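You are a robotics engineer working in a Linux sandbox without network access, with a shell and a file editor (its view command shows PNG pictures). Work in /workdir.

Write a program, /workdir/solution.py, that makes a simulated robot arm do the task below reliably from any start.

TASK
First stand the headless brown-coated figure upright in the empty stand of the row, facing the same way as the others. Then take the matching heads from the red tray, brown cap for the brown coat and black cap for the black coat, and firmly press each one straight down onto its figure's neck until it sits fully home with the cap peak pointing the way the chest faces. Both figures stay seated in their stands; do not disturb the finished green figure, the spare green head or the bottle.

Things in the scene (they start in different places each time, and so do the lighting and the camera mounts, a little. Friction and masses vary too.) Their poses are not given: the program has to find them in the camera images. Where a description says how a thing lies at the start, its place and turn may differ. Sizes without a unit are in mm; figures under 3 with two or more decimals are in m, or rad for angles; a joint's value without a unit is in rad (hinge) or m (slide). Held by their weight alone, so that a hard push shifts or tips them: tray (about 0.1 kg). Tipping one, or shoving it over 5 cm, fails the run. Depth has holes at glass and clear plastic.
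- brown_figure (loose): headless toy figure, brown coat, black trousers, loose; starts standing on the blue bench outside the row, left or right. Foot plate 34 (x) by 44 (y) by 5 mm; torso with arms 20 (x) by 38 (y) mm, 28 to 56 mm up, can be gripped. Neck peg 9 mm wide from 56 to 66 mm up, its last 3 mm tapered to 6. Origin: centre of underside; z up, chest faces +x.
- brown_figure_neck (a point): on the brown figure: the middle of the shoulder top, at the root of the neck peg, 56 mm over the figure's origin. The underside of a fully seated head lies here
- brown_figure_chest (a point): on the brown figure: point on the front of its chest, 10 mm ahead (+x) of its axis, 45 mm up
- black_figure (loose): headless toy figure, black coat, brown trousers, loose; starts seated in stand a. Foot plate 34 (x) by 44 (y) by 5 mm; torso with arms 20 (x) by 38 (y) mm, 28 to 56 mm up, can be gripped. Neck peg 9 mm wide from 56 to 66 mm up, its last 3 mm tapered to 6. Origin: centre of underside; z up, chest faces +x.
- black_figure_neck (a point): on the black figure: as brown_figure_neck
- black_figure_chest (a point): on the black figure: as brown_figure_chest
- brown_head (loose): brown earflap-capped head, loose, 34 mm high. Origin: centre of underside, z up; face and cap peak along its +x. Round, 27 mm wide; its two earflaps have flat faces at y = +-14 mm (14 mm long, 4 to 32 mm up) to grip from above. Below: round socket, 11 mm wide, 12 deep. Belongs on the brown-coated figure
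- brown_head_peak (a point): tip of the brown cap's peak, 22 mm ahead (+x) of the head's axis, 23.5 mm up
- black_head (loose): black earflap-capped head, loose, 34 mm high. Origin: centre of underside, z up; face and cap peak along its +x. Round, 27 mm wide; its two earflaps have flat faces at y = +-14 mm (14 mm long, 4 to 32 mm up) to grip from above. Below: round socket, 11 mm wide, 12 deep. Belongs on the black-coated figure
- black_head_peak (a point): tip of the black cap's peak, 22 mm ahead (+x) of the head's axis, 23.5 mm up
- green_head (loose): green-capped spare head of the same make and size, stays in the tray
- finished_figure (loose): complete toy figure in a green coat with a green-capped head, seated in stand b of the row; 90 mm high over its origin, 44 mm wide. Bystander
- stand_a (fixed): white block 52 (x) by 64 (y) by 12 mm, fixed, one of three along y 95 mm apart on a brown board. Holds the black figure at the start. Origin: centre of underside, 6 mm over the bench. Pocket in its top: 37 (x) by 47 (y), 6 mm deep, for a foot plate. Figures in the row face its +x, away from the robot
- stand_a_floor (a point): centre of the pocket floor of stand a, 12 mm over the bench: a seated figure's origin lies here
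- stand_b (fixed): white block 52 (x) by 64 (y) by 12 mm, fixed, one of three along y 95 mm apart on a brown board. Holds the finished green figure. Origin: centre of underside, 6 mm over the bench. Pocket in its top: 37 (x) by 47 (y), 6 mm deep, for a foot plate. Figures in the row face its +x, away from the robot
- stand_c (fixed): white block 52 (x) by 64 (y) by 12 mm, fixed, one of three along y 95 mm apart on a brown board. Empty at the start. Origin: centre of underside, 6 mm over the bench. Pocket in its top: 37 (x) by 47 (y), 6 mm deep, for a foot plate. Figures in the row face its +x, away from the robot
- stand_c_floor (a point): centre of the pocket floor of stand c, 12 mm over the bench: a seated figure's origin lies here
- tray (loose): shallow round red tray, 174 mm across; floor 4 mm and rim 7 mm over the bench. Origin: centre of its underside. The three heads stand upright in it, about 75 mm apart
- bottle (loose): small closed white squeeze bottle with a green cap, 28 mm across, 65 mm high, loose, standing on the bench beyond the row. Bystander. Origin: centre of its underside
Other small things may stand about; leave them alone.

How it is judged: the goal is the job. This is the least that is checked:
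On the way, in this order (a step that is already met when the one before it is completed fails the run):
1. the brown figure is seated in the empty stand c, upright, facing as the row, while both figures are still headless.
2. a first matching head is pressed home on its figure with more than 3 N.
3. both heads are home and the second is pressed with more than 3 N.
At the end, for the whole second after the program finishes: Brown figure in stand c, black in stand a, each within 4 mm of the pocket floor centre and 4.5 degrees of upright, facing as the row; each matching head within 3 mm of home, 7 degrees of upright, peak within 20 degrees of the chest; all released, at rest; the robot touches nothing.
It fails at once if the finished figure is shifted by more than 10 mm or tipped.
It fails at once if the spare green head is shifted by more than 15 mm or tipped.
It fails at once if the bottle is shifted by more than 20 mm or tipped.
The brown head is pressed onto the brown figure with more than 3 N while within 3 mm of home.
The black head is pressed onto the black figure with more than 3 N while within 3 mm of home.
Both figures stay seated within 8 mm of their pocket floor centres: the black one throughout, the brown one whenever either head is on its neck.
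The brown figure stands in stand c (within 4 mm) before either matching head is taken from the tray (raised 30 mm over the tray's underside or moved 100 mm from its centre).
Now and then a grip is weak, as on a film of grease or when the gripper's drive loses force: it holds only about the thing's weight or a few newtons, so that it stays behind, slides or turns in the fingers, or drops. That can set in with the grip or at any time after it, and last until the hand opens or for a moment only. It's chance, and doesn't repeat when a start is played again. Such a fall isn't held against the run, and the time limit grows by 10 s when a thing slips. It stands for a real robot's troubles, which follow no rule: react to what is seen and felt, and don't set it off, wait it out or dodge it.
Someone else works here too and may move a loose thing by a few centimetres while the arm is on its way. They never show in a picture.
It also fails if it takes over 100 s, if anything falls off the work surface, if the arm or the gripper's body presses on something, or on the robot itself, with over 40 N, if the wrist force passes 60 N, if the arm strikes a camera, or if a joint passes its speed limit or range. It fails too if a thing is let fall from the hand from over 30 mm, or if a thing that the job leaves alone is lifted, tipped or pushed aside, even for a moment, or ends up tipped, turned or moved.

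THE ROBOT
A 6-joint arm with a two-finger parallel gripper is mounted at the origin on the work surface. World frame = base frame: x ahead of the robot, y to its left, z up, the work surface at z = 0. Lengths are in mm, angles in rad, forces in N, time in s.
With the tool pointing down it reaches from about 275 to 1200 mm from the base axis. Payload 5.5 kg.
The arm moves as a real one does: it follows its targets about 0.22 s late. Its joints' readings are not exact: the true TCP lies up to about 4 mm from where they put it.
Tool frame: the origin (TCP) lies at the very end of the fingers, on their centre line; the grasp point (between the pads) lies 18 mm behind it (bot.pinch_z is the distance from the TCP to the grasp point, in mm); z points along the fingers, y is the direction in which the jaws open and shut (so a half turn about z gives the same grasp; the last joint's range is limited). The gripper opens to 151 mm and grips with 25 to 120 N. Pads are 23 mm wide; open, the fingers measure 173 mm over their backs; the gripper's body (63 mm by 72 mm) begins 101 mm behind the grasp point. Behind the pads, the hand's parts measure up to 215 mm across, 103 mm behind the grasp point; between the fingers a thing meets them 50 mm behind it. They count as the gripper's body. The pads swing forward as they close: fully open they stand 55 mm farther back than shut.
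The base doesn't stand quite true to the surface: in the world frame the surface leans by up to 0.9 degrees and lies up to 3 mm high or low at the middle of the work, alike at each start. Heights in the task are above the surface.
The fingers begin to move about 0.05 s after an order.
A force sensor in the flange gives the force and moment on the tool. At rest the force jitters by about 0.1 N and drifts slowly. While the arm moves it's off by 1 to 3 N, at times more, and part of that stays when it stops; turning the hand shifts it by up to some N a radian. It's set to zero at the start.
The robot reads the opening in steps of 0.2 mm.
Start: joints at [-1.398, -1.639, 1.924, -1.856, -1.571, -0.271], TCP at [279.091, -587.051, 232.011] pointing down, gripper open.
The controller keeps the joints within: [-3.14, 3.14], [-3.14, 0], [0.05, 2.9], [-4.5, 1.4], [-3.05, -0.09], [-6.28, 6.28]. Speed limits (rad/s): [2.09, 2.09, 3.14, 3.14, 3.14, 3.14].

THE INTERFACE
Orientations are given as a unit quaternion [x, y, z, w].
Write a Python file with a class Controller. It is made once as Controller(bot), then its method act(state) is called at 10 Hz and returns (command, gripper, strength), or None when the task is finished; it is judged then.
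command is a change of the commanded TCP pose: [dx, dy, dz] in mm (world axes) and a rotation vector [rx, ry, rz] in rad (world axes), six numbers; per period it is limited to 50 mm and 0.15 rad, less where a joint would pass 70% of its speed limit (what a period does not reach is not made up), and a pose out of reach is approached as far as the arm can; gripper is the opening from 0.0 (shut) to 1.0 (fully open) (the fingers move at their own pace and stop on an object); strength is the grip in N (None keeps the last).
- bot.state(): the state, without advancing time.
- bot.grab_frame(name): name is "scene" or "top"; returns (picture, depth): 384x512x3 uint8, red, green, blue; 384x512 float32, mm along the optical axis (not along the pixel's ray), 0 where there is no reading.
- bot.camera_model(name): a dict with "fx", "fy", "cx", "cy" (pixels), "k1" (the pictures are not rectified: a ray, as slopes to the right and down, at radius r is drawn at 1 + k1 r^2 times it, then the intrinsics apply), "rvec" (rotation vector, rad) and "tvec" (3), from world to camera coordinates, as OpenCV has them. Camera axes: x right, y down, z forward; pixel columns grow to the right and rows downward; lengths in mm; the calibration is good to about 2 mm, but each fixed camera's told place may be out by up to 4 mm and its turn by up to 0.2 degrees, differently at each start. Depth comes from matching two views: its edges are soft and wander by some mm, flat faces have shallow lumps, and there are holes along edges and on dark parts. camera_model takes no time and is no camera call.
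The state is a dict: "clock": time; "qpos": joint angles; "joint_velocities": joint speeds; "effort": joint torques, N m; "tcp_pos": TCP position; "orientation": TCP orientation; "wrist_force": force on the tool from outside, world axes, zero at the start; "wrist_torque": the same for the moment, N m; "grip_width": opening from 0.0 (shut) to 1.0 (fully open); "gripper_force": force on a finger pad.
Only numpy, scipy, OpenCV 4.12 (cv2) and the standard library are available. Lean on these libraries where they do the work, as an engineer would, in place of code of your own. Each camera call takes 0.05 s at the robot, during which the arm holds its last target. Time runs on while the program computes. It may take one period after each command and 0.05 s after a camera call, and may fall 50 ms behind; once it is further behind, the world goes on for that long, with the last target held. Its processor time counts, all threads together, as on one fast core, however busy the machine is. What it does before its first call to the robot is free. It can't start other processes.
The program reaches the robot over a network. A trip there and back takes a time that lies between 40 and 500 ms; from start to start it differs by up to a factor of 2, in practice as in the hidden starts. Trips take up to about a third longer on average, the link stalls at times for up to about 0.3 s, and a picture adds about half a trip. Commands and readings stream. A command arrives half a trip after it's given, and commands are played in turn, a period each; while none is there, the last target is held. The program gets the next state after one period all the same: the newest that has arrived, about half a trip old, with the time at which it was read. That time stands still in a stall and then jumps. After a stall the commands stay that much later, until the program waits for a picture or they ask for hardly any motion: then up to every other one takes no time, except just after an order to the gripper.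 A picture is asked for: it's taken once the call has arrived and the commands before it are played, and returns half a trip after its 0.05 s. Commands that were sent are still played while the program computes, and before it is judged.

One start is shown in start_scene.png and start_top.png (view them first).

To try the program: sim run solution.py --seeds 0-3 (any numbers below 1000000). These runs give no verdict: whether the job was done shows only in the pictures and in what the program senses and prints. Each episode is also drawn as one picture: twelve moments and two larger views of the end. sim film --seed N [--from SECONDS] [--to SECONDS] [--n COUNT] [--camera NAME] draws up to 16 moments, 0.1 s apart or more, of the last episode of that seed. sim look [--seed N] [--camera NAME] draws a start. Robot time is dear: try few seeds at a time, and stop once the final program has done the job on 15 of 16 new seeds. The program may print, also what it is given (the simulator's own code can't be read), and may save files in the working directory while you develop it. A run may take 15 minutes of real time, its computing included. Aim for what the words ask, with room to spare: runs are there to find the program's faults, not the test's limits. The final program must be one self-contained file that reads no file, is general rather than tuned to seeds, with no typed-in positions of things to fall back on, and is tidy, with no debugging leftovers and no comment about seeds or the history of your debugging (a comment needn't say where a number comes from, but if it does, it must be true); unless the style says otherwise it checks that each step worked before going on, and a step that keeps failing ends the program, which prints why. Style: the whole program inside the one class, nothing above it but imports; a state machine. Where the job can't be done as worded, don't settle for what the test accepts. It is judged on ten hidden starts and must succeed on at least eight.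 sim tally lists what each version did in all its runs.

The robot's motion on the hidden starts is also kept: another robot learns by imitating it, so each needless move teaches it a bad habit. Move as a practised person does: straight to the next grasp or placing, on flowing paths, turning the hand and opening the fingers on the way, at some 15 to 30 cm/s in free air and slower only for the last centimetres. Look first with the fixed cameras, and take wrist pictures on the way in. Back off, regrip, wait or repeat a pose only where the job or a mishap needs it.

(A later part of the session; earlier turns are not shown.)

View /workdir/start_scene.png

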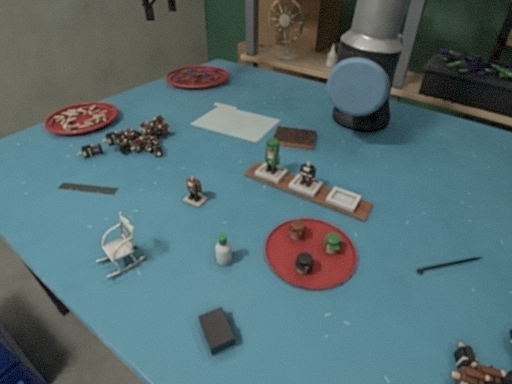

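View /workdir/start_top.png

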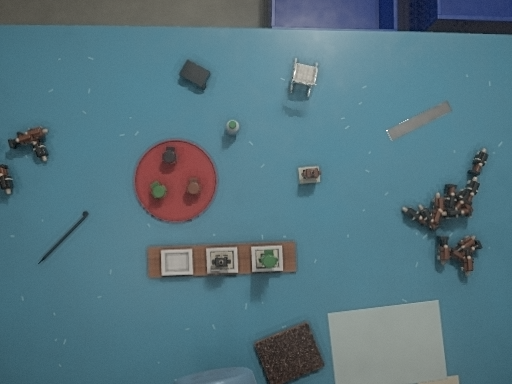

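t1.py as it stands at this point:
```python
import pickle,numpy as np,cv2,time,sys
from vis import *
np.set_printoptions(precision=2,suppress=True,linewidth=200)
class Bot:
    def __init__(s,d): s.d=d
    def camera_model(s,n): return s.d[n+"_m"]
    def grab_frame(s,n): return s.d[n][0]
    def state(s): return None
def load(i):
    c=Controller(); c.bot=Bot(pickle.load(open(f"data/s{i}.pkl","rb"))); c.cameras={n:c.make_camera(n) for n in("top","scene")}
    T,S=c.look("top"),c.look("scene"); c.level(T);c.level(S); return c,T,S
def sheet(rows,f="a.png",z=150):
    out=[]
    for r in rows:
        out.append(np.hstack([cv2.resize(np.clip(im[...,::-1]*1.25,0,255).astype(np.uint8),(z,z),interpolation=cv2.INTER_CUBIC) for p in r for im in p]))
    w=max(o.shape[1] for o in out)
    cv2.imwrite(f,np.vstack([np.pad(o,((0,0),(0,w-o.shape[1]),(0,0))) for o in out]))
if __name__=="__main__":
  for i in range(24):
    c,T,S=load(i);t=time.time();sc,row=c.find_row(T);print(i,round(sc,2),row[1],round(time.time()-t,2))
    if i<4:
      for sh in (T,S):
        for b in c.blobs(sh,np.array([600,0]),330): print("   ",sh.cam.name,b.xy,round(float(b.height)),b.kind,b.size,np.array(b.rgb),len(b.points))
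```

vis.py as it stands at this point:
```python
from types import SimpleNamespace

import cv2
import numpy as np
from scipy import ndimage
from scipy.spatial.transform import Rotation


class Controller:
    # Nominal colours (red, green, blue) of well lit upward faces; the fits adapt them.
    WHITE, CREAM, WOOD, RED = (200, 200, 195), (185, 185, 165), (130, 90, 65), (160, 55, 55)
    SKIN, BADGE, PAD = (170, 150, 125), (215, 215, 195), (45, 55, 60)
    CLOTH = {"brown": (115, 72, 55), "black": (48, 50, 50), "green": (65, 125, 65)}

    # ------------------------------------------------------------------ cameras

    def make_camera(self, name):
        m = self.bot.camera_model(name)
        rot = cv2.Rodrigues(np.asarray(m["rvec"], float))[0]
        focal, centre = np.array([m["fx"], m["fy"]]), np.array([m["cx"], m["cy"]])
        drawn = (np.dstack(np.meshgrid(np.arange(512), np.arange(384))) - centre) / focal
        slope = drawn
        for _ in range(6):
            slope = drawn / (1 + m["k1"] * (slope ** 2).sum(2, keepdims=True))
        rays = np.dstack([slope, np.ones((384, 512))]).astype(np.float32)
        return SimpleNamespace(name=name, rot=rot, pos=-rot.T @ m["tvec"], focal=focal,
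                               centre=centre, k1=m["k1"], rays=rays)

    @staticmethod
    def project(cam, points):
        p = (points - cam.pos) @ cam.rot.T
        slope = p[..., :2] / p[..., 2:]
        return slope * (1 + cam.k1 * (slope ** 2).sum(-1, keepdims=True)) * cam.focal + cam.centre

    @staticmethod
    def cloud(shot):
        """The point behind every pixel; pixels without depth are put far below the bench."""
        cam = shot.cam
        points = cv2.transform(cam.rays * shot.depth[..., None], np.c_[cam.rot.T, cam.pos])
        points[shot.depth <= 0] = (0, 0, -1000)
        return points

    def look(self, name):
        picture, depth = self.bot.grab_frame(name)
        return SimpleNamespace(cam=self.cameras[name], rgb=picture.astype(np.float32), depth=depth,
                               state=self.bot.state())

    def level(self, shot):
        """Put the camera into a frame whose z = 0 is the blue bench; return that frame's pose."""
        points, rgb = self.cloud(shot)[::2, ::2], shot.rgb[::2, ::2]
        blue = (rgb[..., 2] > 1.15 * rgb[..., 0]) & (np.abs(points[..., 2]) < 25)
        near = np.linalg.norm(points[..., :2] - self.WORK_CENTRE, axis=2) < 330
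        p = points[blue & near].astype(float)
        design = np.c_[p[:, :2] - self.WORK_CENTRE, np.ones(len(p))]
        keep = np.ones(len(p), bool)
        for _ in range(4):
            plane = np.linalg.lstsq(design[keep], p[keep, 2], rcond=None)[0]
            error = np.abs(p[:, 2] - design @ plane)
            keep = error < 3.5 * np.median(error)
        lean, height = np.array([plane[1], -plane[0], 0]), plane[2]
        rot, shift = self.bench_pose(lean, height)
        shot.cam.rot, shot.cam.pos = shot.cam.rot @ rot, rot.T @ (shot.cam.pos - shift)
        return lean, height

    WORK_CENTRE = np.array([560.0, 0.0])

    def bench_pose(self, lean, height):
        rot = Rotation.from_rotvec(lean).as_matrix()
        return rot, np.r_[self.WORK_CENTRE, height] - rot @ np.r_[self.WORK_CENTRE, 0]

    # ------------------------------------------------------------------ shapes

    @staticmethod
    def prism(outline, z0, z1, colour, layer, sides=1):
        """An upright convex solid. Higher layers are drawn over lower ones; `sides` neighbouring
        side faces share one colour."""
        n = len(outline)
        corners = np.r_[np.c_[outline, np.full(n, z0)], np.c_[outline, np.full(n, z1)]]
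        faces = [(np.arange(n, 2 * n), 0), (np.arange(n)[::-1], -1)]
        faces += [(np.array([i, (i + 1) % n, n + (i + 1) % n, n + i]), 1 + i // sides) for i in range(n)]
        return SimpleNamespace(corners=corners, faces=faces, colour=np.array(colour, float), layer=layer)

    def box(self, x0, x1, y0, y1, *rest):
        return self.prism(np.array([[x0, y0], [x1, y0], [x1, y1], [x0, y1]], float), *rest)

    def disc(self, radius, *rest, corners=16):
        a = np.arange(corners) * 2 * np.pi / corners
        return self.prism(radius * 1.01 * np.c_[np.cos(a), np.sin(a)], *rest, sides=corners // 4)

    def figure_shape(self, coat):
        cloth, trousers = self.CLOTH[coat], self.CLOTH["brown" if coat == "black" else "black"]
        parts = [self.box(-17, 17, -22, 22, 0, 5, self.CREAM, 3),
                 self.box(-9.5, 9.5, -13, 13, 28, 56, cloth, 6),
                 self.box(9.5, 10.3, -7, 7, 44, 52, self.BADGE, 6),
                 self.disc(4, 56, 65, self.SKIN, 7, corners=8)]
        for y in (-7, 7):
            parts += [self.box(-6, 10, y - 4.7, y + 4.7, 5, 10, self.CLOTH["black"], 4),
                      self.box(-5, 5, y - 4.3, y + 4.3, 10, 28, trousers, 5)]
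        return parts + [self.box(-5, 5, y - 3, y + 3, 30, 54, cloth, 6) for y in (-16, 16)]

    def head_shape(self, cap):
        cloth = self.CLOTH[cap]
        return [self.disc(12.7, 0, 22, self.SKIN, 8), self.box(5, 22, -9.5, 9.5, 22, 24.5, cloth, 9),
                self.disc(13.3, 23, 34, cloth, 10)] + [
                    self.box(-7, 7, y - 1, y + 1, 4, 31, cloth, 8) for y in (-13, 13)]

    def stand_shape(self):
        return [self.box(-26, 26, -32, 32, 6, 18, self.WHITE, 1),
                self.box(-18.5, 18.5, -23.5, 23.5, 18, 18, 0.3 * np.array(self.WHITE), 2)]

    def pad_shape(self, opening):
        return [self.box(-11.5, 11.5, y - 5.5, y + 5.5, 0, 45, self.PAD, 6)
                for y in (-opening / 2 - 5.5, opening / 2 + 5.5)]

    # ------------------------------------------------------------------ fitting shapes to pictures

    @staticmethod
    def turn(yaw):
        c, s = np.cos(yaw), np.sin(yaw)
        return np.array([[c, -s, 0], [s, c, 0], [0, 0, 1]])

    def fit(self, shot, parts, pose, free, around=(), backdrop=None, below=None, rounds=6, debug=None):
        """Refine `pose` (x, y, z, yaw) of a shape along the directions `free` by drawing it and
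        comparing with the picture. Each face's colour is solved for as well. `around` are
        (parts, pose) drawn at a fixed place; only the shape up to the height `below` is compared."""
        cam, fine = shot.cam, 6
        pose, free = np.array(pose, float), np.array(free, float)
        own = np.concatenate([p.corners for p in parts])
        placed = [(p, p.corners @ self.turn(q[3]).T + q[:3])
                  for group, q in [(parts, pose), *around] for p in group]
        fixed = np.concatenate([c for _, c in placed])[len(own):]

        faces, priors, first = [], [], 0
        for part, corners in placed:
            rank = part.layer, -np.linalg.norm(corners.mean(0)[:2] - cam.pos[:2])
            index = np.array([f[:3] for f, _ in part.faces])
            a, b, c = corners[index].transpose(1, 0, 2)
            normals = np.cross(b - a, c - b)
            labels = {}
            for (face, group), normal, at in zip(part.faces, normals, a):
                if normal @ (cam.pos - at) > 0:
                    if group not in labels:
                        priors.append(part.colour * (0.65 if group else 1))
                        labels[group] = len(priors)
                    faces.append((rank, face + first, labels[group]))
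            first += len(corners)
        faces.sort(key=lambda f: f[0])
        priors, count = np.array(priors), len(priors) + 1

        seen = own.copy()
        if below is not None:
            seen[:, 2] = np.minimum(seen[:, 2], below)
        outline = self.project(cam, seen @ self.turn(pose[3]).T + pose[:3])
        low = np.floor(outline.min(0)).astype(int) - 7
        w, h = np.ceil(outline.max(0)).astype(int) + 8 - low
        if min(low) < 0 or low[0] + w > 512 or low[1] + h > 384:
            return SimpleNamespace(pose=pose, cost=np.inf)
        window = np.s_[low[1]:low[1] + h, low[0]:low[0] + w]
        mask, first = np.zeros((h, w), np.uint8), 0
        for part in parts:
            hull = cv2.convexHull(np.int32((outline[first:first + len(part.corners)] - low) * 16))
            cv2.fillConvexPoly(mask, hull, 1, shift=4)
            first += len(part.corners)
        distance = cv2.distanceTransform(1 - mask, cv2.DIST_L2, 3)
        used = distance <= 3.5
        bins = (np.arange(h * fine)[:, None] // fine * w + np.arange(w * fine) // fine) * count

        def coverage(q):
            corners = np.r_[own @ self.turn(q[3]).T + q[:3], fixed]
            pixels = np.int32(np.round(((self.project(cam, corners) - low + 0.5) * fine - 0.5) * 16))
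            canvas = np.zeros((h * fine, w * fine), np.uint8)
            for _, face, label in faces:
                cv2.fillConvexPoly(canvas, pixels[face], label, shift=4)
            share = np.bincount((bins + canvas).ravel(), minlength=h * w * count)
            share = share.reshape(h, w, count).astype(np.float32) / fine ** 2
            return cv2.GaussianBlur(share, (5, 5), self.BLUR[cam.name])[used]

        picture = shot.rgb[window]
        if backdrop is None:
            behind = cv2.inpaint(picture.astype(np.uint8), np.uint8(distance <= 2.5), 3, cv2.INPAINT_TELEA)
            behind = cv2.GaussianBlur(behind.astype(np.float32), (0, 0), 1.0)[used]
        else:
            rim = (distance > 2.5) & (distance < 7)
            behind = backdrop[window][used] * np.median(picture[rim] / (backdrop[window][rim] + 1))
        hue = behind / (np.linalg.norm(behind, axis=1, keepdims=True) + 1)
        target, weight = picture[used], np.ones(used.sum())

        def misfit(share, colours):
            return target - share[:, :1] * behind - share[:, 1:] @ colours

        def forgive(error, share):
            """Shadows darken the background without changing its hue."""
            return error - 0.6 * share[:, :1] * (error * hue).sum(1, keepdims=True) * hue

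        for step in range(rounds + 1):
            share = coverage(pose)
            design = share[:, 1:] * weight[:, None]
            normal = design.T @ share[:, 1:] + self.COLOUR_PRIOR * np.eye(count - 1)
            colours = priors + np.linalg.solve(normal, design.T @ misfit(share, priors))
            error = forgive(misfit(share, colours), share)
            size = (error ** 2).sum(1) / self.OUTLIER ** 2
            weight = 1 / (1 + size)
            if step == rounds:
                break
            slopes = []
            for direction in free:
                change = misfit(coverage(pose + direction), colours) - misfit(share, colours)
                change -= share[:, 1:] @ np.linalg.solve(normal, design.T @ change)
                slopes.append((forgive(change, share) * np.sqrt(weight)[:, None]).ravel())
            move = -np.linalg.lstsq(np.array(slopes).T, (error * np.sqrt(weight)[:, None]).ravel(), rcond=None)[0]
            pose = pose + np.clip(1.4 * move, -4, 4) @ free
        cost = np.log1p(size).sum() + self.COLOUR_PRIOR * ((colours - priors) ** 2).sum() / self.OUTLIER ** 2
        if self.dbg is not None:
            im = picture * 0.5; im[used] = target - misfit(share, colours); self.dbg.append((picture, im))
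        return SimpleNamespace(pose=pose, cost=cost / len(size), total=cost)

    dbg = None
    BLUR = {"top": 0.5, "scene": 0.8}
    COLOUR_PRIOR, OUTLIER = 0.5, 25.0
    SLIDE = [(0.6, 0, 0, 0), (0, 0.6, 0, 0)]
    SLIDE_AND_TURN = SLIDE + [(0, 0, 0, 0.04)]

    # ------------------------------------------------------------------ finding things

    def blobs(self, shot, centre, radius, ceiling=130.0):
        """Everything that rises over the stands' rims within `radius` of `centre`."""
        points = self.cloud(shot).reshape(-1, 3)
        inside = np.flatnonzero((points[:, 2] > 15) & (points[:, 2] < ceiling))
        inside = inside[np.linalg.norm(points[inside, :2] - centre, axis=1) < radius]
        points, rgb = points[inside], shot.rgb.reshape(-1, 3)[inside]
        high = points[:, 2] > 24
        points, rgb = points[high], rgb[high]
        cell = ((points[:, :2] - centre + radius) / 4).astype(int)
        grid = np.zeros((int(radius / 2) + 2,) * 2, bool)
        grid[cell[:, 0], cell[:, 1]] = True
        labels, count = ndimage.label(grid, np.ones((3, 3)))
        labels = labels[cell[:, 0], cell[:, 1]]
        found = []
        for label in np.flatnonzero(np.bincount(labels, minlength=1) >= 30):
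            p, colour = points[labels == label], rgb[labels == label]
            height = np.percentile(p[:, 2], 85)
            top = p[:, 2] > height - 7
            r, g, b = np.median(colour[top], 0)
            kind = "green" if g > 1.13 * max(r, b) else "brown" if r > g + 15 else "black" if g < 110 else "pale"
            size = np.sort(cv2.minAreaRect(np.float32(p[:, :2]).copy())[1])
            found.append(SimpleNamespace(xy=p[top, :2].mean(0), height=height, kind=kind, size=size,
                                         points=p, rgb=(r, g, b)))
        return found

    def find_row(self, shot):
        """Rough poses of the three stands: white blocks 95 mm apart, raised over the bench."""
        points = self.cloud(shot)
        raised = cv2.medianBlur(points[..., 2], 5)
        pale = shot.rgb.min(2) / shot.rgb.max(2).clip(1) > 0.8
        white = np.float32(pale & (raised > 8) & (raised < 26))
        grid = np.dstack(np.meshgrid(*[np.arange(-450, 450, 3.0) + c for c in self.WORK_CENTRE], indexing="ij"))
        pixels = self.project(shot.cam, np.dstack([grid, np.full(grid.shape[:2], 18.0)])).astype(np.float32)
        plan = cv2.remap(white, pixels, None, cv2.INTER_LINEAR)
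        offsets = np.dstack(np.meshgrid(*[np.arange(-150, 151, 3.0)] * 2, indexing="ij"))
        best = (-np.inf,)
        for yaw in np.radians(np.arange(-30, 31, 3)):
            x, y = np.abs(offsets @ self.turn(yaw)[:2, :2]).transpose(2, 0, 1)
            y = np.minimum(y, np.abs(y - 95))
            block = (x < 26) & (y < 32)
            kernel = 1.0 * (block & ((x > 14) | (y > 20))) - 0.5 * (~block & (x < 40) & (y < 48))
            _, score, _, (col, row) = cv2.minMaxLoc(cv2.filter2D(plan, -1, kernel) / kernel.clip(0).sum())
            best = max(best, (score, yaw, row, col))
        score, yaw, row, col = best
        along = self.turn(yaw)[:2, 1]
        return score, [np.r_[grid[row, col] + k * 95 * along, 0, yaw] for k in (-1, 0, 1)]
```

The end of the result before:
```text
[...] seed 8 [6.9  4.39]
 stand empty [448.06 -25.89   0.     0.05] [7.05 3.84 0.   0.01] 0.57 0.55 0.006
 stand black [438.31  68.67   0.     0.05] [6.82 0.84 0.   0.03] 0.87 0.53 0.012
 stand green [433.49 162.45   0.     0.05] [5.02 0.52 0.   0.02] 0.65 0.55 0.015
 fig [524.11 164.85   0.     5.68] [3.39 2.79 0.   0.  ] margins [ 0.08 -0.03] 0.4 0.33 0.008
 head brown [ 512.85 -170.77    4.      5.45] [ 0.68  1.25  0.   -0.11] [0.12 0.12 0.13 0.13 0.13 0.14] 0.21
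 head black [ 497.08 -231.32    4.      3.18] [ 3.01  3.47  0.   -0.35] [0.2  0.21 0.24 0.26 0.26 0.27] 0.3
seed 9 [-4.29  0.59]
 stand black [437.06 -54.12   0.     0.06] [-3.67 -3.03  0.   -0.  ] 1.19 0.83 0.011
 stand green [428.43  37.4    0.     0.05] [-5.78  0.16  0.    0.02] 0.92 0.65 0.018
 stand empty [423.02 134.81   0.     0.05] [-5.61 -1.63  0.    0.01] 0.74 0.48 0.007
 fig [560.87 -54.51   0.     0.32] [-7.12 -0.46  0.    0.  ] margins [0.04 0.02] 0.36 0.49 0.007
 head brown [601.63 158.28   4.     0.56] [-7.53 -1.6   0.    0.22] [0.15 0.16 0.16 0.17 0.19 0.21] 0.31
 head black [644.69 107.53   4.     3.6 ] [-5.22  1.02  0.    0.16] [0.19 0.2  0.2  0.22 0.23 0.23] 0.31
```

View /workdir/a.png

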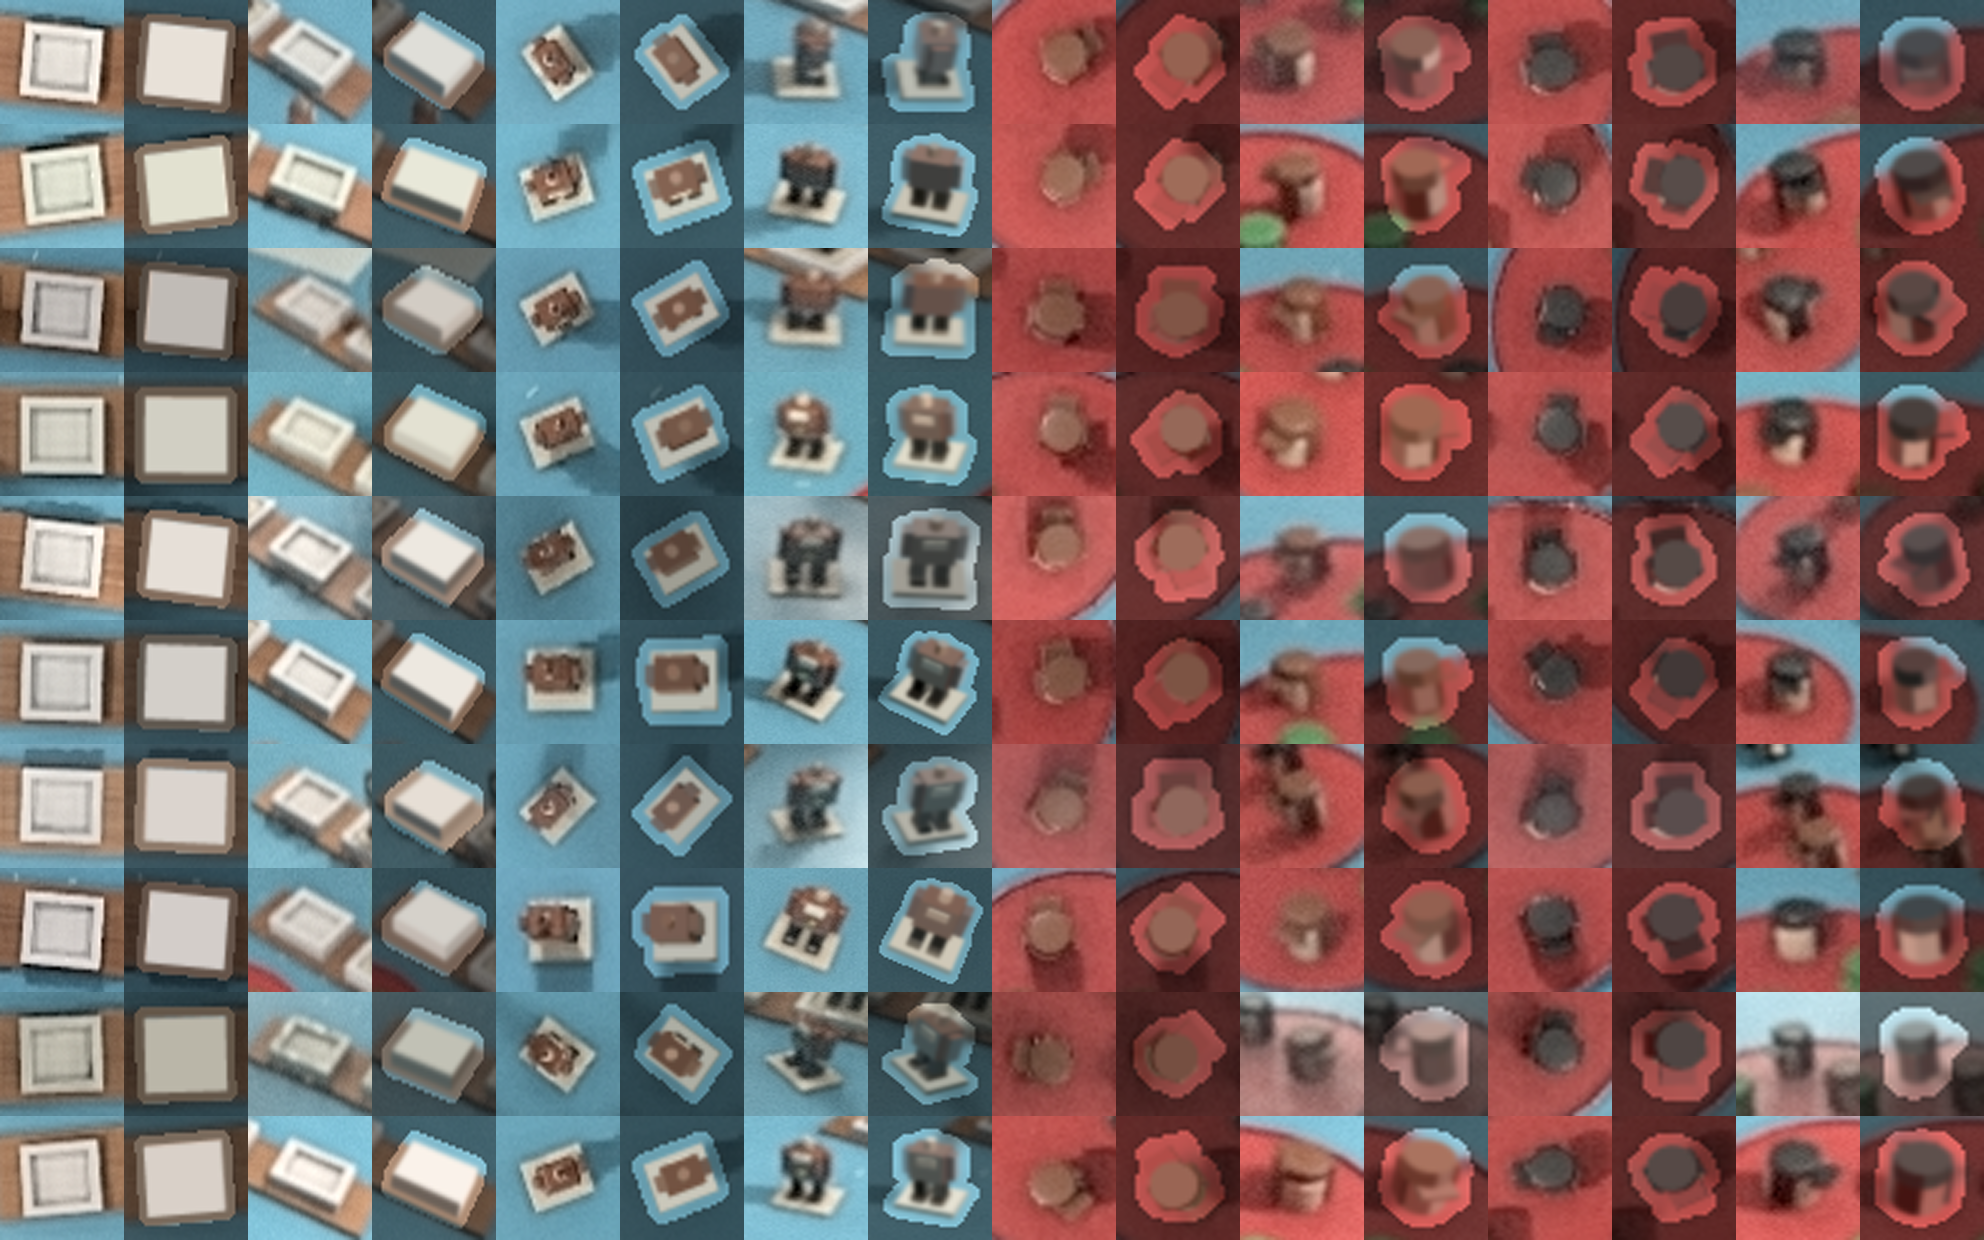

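```bash
cd /workdir; cat > t3.py <<'E'
from t1 import *
for i in (0,1,3,4,8):
  c,T,S=load(i)
  for sh in (T,S):
    y=cv2.cvtColor(sh.rgb.astype(np.uint8),cv2.COLOR_RGB2YCrCb).astype(float)
    red=ndimage.binary_fill_holes(y[...,1]>140);l,n=ndimage.label(red);k=np.argmax(np.bincount(l.ravel())[1:])+1
    cn=max(cv2.findContours(np.uint8(l==k),0,1)[0],key=len);(cx,cy),(a,b),an=cv2.fitEllipse(cn)
    v,u=np.mgrid[:384,:512];an=np.radians(an);du=(u-cx)*np.cos(an)+(v-cy)*np.sin(an);dv=-(u-cx)*np.sin(an)+(v-cy)*np.cos(an)
    rr=np.hypot(du/a*2,dv/b*2);g=np.hypot(*np.gradient(rr));d=(rr-1)/(g+1e-9)
    pr=np.array([y[(abs(d-t)<.25)].mean(0) for t in np.arange(-4,5,.5)])
    print(i,sh.cam.name,pr[:,0].round(),pr[:,1].round(),sep="\n   ")
c,T,S=load(3)
y=cv2.cvtColor(S.rgb.astype(np.uint8),cv2.COLOR_RGB2YCrCb)[150:290,210:420];y2=cv2.cvtColor(T.rgb.astype(np.uint8),cv2.COLOR_RGB2YCrCb)[140:280,120:330]
cv2.imwrite("a.png",cv2.resize(np.vstack([np.hstack([k[...,0],np.clip((k[...,1]-128.)*3+128,0,255).astype(np.uint8)]) for k in (y,y2)]),None,fx=4.5,fy=4.5,interpolation=0))
E
python3 t3.py
```

View /workdir/a.png

```text
0
   top
   [ 92.  89.  88.  84.  85.  80.  75.  78.  86.  96.  99.  95.  97. 100. 107. 115. 120. 121.]
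   [170. 169. 168. 166. 164. 161. 157. 152. 147. 140. 134. 128. 122. 117. 113. 110. 108. 107.]
0
   scene
   [ 90.  89.  89.  90.  90.  89.  88.  84.  83.  82.  82.  85.  87.  94. 100. 107. 113. 116.]
   [159. 155. 158. 156. 156. 154. 153. 149. 148. 145. 141. 137. 133. 129. 125. 121. 119. 116.]
1
   top
   [ 97.  95.  91.  90.  90.  86.  79.  77.  90. 100. 105. 105. 106. 110. 116. 122. 127. 127.]
   [169. 168. 167. 166. 163. 160. 156. 152. 146. 140. 133. 127. 121. 117. 113. 110. 107. 106.]
1
   scene
   [ 92.  91.  90.  90.  88.  86.  84.  80.  82.  79.  86.  89.  98. 104. 113. 118. 123. 125.]
   [167. 167. 165. 164. 162. 159. 155. 151. 147. 141. 137. 132. 127. 122. 118. 115. 112. 110.]
3
   top
   [ 91.  89.  87.  84.  84.  82.  74.  73.  86.  95.  95.  97.  97. 101. 106. 115. 119. 121.]
   [168. 168. 167. 165. 163. 160. 156. 151. 145. 140. 134. 128. 122. 118. 114. 111. 109. 108.]
3
   scene
   [ 96.  96.  94.  93.  92.  92.  92.  94.  94.  97. 101. 109. 114. 121. 126. 129. 132. 132.]
   [171. 171. 168. 167. 165. 161. 157. 152. 148. 143. 137. 131. 126. 121. 117. 113. 110. 108.]
4
   top
   [100.  99.  95.  94.  93.  91.  78.  76.  91. 100. 106. 108. 109. 111. 116. 122. 126. 127.]
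   [168. 168. 167. 165. 163. 160. 156. 152. 146. 140. 134. 128. 122. 117. 114. 111. 109. 107.]
4
   scene
   [ 99.  98.  98.  96.  97.  94.  93.  88.  84.  85.  87.  95. 104. 107. 116. 117. 120. 122.]
   [163. 162. 161. 160. 159. 156. 154. 149. 145. 140. 136. 131. 127. 122. 119. 116. 114. 112.]
8
   top
   [ 81.  81.  79.  76.  74.  73.  66.  63.  70.  84.  90.  93.  91.  94.  95. 101. 105. 108.]
   [162. 161. 161. 160. 158. 156. 153. 149. 145. 140. 135. 130. 125. 120. 117. 114. 112. 110.]
8
   scene
   [111. 110. 105. 108. 108. 107. 106. 103.  95.  95.  90.  88.  90.  94.  95. 102. 105. 109.]
   [149. 150. 150. 150. 150. 149. 147. 145. 143. 140. 137. 134. 131. 128. 126. 124. 122. 122.]
```

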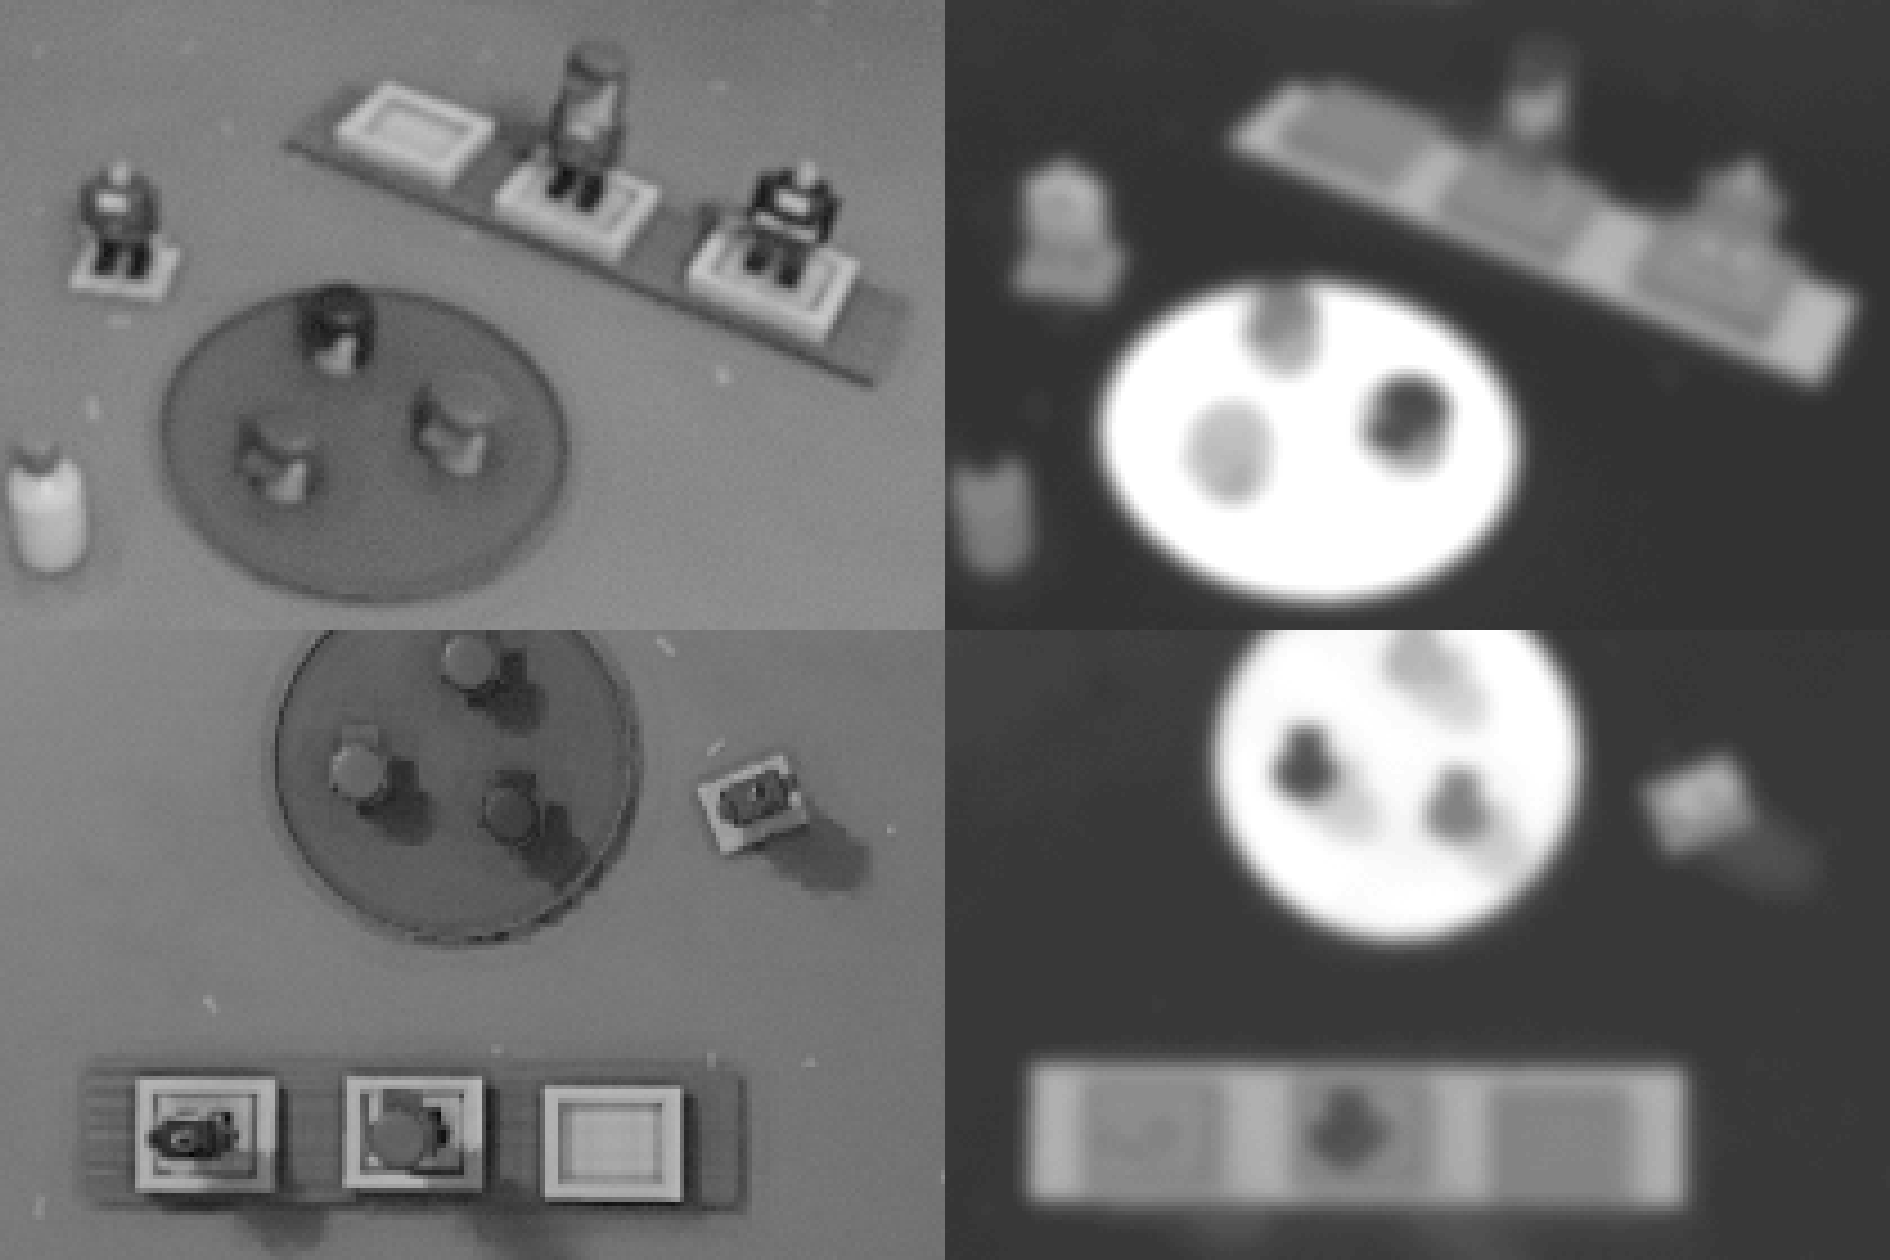

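```bash
cd /workdir; python3 - <<'E'
s=open("vis.py").read()
a=s.index("    def fit(");b=s.index("    # ------------------------------------------------------------------ finding")
s=s[:a]+'''    def fit(self, shot, parts, starts, free, around=(), backdrop=None, below=np.inf, rounds=6):
        """Find a shape's pose (x, y, z, yaw) by drawing it and comparing with the picture.

        Each of `starts` is refined along the directions `free`, with the colours of the faces
        solved for at every step; the results come back best first. `around` lists other shapes,
        as (parts, pose), and `backdrop` is an earlier picture of what lies behind. Only the
        shape up to the height `below` is compared."""
        cam, fine, margin = shot.cam, 5, 9
        starts, free = np.atleast_2d(starts).astype(float), np.array(free, float)
        mask = np.zeros((384, 512), np.uint8)
        for start in starts:
            for part in parts:
                corners = self.placed(np.minimum(part.corners, (np.inf, np.inf, below)), start)
                hull = cv2.convexHull(np.int32(self.project(cam, corners) * 16))
                cv2.fillConvexPoly(mask, hull, 1, shift=4)
        u, v, w, h = np.add(cv2.boundingRect(mask), (-margin, -margin, 2 * margin, 2 * margin))
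        if min(u, v) < 0 or u + w > 512 or v + h > 384:
            return [SimpleNamespace(pose=start, cost=np.inf) for start in starts]
        window = np.s_[v:v + h, u:u + w]
        distance = cv2.distanceTransform(1 - mask[window], cv2.DIST_L2, 3)
        used, rim = distance <= 3.5, distance > 5
        picture = shot.rgb[window] @ self.TO_YCC.T
        target = picture[used]
        if backdrop is None:
            behind = np.broadcast_to(self.TO_YCC @ self.BLUE, target.shape)
        else:
            behind = backdrop[window] @ self.TO_YCC.T
            behind = behind[used] * np.median(picture[rim, 0] / (behind[rim, 0] + 1))
        cells = np.arange(h * fine)[:, None] // fine * w + np.arange(w * fine) // fine
        own = np.concatenate([part.corners for part in parts])

        def in_window(corners):
            return self.project(cam, corners) - (u, v)

        others = [(part, self.placed(part.corners, pose)) for group, pose in around for part in group]
        others = [(part, corners) for part, corners in others
                  if (in_window(corners).max(0) > 0).all() and (in_window(corners).min(0) < (w, h)).all()]
        fixed = np.concatenate([corners for _, corners in others] + [np.empty((0, 3))])

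        def refine(pose):
            faces, nominal, ground = self.visible_faces(
                cam, [(part, self.placed(part.corners, pose)) for part in parts] + others)
            count = len(nominal)
            nominal[0] = behind.mean(0)
            spread = 0.35 * nominal
            stiffness = linalg.block_diag(*np.linalg.inv(
                spread[:, :, None] * spread[:, None, :] + np.diag(self.COLOUR_SPREAD ** 2)))

            def coverage(q):
                pixels = (in_window(np.r_[self.placed(own, q), fixed]) + 0.5) * fine - 0.5
                pixels = np.int32(np.round(pixels * 16))
                canvas = np.zeros(cells.shape, np.uint8)
                for face, label in faces:
                    cv2.fillConvexPoly(canvas, pixels[face], label, shift=4)
                share = np.bincount((cells * count + canvas).ravel(), minlength=h * w * count)
                share = np.float32(share.reshape(h, w, count)) / fine ** 2
                sharp = cv2.GaussianBlur(share, (5, 5), self.BLUR[cam.name])[used]
                soft = cv2.GaussianBlur(share, (11, 11), self.COLOUR_BLUR)[used]
                return np.array([sharp, soft, soft], float)

            def draw(share, colours):
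                return np.einsum("cpk,kc->pc", share, colours) + share[:, :, 0].T * (behind - nominal[0])

            weight = np.ones(target.shape) / self.NOISE ** 2
            for step in range(rounds + 1):
                share = coverage(pose)
                weighted = share * weight.T[:, :, None]
                normal = stiffness.copy()
                for c in range(3):
                    normal[c::3, c::3] += weighted[c].T @ share[c]
                factor = linalg.cho_factor(normal, check_finite=False)

                def recolour(error):
                    pull = np.einsum("cpk,pc->kc", weighted, error).ravel()
                    return linalg.cho_solve(factor, pull, check_finite=False).reshape(count, 3)

                tint = recolour(target - draw(share, nominal))
                drawn = draw(share, nominal + tint)
                error = target - drawn
                # A shadow may darken the ground, so that misfit counts for less there.
                shaded = share[0] @ ground * (error[:, 0] < 0)
                lenience = 1 - 0.6 * shaded[:, None]
                size = (error * lenience / self.NOISE) ** 2
                weight = (lenience / self.NOISE) ** 2 / (1 + size / 2)
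                if step == rounds:
                    break
                changes = np.array([draw(coverage(pose + d), nominal + tint) - drawn for d in free])
                slopes = np.array([(d - np.einsum("cpk,kc->pc", share, recolour(d))).ravel() for d in changes])
                changes = changes.reshape(len(free), -1) * weight.ravel()
                move = np.linalg.solve(changes @ slopes.T + 1e-3 * np.eye(len(free)), changes @ error.ravel())
                pose = pose + np.clip(1.5 * move, -4, 4) @ free
            cost = 2 * np.log1p(size / 2).sum() + tint.ravel() @ stiffness @ tint.ravel()
            im = picture * 0.5; im[used] = drawn; back = np.linalg.inv(self.TO_YCC).T  #DBG
            return SimpleNamespace(pose=pose, cost=cost / len(target), pic=(picture @ back, im @ back))

        return sorted(map(refine, starts), key=lambda result: result.cost)

    def placed(self, corners, pose):
        return corners @ self.turn(pose[3]).T + pose[:3]

    def visible_faces(self, cam, solids):
        """The faces turned to the camera in drawing order, as (corner numbers, colour number), the
        nominal colours, and which of those belong to the ground. Colour 0 is the background's."""
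        faces, colours, ground, first = [], [self.BLUE], [1.0], 0
        for part, corners in solids:
            rank = part.layer, -np.linalg.norm(corners.mean(0)[:2] - cam.pos[:2])
            a, b, c = corners[[face[:3] for face, _ in part.faces]].transpose(1, 0, 2)
            facing = (np.cross(b - a, c - b) * (cam.pos - a)).sum(1) > 0
            labels = {}
            for (face, group), seen in zip(part.faces, facing):
                if seen and group not in labels:
                    labels[group] = len(colours)
                    colours.append(part.colour * (0.7 if group else 1))
                    ground.append(float(part.layer == 0))
                if seen:
                    faces.append((rank, face + first, labels[group]))
            first += len(corners)
        faces.sort(key=lambda face: face[0])
        return [face[1:] for face in faces], np.array(colours) @ self.TO_YCC.T, np.array(ground)

    TO_YCC = np.array([[0.299, 0.587, 0.114], [0.5, -0.419, -0.081], [-0.169, -0.331, 0.5]])
    BLUE = np.array([85.0, 135, 150])
    BLUR, COLOUR_BLUR = {"top": 0.4, "scene": 0.7}, 2.0
    NOISE, COLOUR_SPREAD = np.array([10.0, 2.5, 2.5]), np.array([12.0, 2.0, 2.0])
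    SLIDE = [(0.6, 0, 0, 0), (0, 0.6, 0, 0)]
    SLIDE_AND_TURN = SLIDE + [(0, 0, 0, 0.04)]

'''+s[b:]
s=s.replace("import ndimage","import linalg, ndimage")
a=s.index("    def stand_shape");b=s.index("    def pad_shape")
s=s[:a]+'''    def stand_shape(self):
        """A floor and four walls, without the faces that are hidden where the walls meet."""
        walls = [self.box(x - 3.75, x + 3.75, -32, 32, 6, 18, self.WHITE, 2) for x in (-22.25, 22.25)]
        walls += [self.box(-18.5, 18.5, y - 4.25, y + 4.25, 6, 18, self.WHITE, 2) for y in (-27.75, 27.75)]
        return [self.box(-26, 26, -32, 32, 6, 18, self.WHITE, 1)]

    def board_shape(self):
        return [self.box(-34, 34, -157, 157, 0, 6, self.WOOD, 0)]

    def tray_shape(self):
        return [self.disc(86, 0, 6, self.RED, 0, corners=48)]

'''+s[b:]
open("vis.py","w").write(s)
E
cat > t4.py <<'E'
from t1 import *
# measure colours and dimensions on averaged plan views
def plan(c,sh,pose,z,ex,ey,res=.25):
    g=np.dstack(np.meshgrid(np.arange(-ex,ex+1e-6,res),np.arange(-ey,ey+1e-6,res),indexing="ij"));g=np.dstack([g,np.full(g.shape[:2],z)])
    return cv2.remap(sh.rgb,c.project(sh.cam,c.placed(g,pose)).astype(np.float32),None,cv2.INTER_CUBIC)
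acc={k:[] for k in("board","stand","occ","fig","brown","black","tray")}
for i in range(24):
    c,T,S=load(i);sc,row=c.find_row(T)
    bt=c.blobs(T,np.array([600,0]),400)
    def near(bl,xy): return min(bl,key=lambda b:np.linalg.norm(b.xy-xy))
    B=c.fit(T,c.board_shape(),row[1],c.SLIDE+[(0,0,0,.005)],[(c.stand_shape(),q) for q in row])[0].pose
    acc["board"].append(plan(c,T,B,6,50,175,.5))
    o=[]
    for q in row:
        b=near(bt,q[:2]); kind="empty" if np.linalg.norm(b.xy-q[:2])>25 else "black" if b.height<85 else "green"
        q[3]=B[3]
        p=c.fit(T,c.stand_shape(),q,c.SLIDE_AND_TURN,[(c.board_shape(),B)])[0].pose
        o+=[*((p-B)[:3]@c.turn(B[3]))[:2],np.degrees(p[3]-B[3])]
        if kind!="green": acc["stand" if kind=="empty" else "occ"].append(plan(c,T,p,18,40,40))
    print(i,np.array(o))
    small=[b for b in bt if b.size[1]<56 and 32<b.height<110 and b.kind!="pale"]
    for kind in("brown","black"):
        b=[b for b in small if b.kind==kind and 33<b.height<45 and abs(b.xy[1])<330][0]
        ar=[([c.disc(80,0,4,c.RED,0)],np.r_[b.xy,0,0])]
        rs=c.fit(T,c.head_shape(kind),[np.r_[b.xy,4,y] for y in np.arange(6)*np.pi/3],c.SLIDE+[(0,0,0,.1)],ar)
        acc[kind].append(plan(c,T,rs[0].pose,30,30,30))
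m={k:np.mean(v,0) for k,v in acc.items() if v}
print(m["board"][100,20],m["board"][100,255],m["stand"][160,160],m["stand"][160,50],m["occ"][160-45,160+70],m["brown"][120,120],m["black"][120,120],m["brown"][5,120],m["board"][3,100])
cr=m["board"]@c.TO_YCC[1];print(cr[:,240:270].mean(1)[20:45],cr[:,240:270].mean(1)[155:180],cr[80:120].mean(0)[20:50],cr[80:120].mean(0)[-50:-20])
sheet([[(m["stand"],m["occ"],m["brown"],m["black"])]],"b.png",480)
sheet([[acc[k][j:j+12]] for k in("brown","black") for j in (0,12)],z=160)
cv2.imwrite("a.png",np.vstack([cv2.imread("b.png"),cv2.imread("a.png")]))
E
python3 t4.py
```

View /workdir/a.png

```text
0 [  1.04 -93.15  -0.13  -0.6    2.67  -0.55   1.79  92.57  -0.05]
1 [  0.64 -95.82   0.22  -0.37  -1.9   -0.28  -0.53  96.45   0.14]
2 [  0.3  -93.66  -0.04  -2.26   0.73   0.41  -1.91  95.5    1.64]
3 [ -1.87 -93.97   0.02   0.53  -0.51   1.41   0.02  96.73   0.63]
4 [  0.12 -97.51   0.04   1.77  -1.04  -0.18  -1.13  96.87  -0.21]
5 [ -3.75 -95.8    0.59  -3.6    3.35  -0.97  -0.81  97.82   0.23]
6 [  2.1  -95.57  -0.43   0.32  -3.44  -0.04  -3.68  97.93  -0.48]
7 [ -0.57 -92.51  -0.1    1.79   0.04   0.09  -0.87  96.46   0.13]
8 [  3.08 -96.1   -0.12  -3.2    0.6    0.55  -3.39  94.12   0.38]
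9 [ -0.24 -92.47   0.82  -4.01  -1.06   0.37  -3.24  97.03   0.11]
10 [  0.19 -97.07   0.32  -0.54   2.72  -0.18   1.27  96.26  -1.4 ]
11 [ -1.03 -94.48   1.21   1.56  -0.33  -0.24   2.2   93.43   2.37]
12 [ -1.73 -95.43   0.33   2.27   1.89  -0.16  -3.01  94.75   0.14]
13 [ -3.25 -91.98   1.13   2.27   3.14  -0.04  -2.67  94.4   -0.4 ]
14 [  1.09 -95.85   0.08  -0.13  -1.21  -0.17   1.05  95.35  -0.21]
15 [ -0.41 -95.27   2.52  -0.82   2.62  -0.16   0.22  97.92  -0.07]
16 [  0.59 -96.24   0.11  -2.89   1.29   0.13  -4.25  96.79   2.18]
17 [ -1.02 -97.11   1.99   1.12  -2.85   0.04  -3.92  98.72  -0.15]
18 [  2.47 -94.18  -0.25  -0.94  -1.46   0.46   1.73  96.28  -0.15]
19 [ -2.23 -92.44   1.    -1.41   2.7    0.01  -1.29  97.38   0.47]
20 [ -1.73 -98.79  -0.2    0.76  -1.07  -0.53  -2.7   93.34  -0.48]
21 [  1.07 -91.5   -0.22   2.11   1.49   0.4    3.52  95.47  -0.11]
22 [  0.   -92.96   0.94  -2.34   0.12   0.21   0.41  94.33  -0.27]
23 [  0.95 -93.94   0.51   1.71  -0.41  -0.33  -2.89  95.51  -0.14]
[ 81.24 120.6  135.32] [108.91  81.1   62.71] [166.76 163.88 158.05] [174.62 169.76 163.31] [143.31 138.   127.43] [113.09  80.07  66.45] [63.32 60.94 59.34] [136.97  64.36  62.9 ] [ 80.85 121.47 136.59]
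[-19.17 -18.73 -18.22 -17.64 -16.96 -16.13 -15.18 -14.14 -13.   -11.72 -10.29  -8.83  -7.32  -5.7   -3.97  -2.25  -0.58   1.1    2.81   4.43   5.9    7.27   8.6    9.81  10.84] [ 11.51  10.49   9.39   8.15   6.77   5.24   3.68   2.05   0.36  -1.41  -3.16  -4.86  -6.56  -8.24  -9.84 -11.3  -12.66 -13.94 -15.11 -16.12 -17.02 -17.81 -18.52 -19.11 -19.61] [-20.91 -20.71 -20.47 -20.2  -19.87 -19.45 -18.95 -18.39 -17.75 -16.97 -16.05 -15.04 -13.95 -12.71 -11.31  -9.82  -8.28  -6.66  -4.9   -3.11  -1.36   0.37   2.13   3.84   5.41   6.88   8.28   9.6
  10.74  11.74] [ 11.63  10.56   9.37   8.08   6.64   5.07   3.43   1.75   0.    -1.82  -3.62  -5.35  -7.05  -8.74 -10.34 -11.78 -13.11 -14.38 -15.53 -16.52 -17.37 -18.15 -18.84 -19.4  -19.85 -20.23 -20.57 -20.84
 -21.05 -21.23]
```

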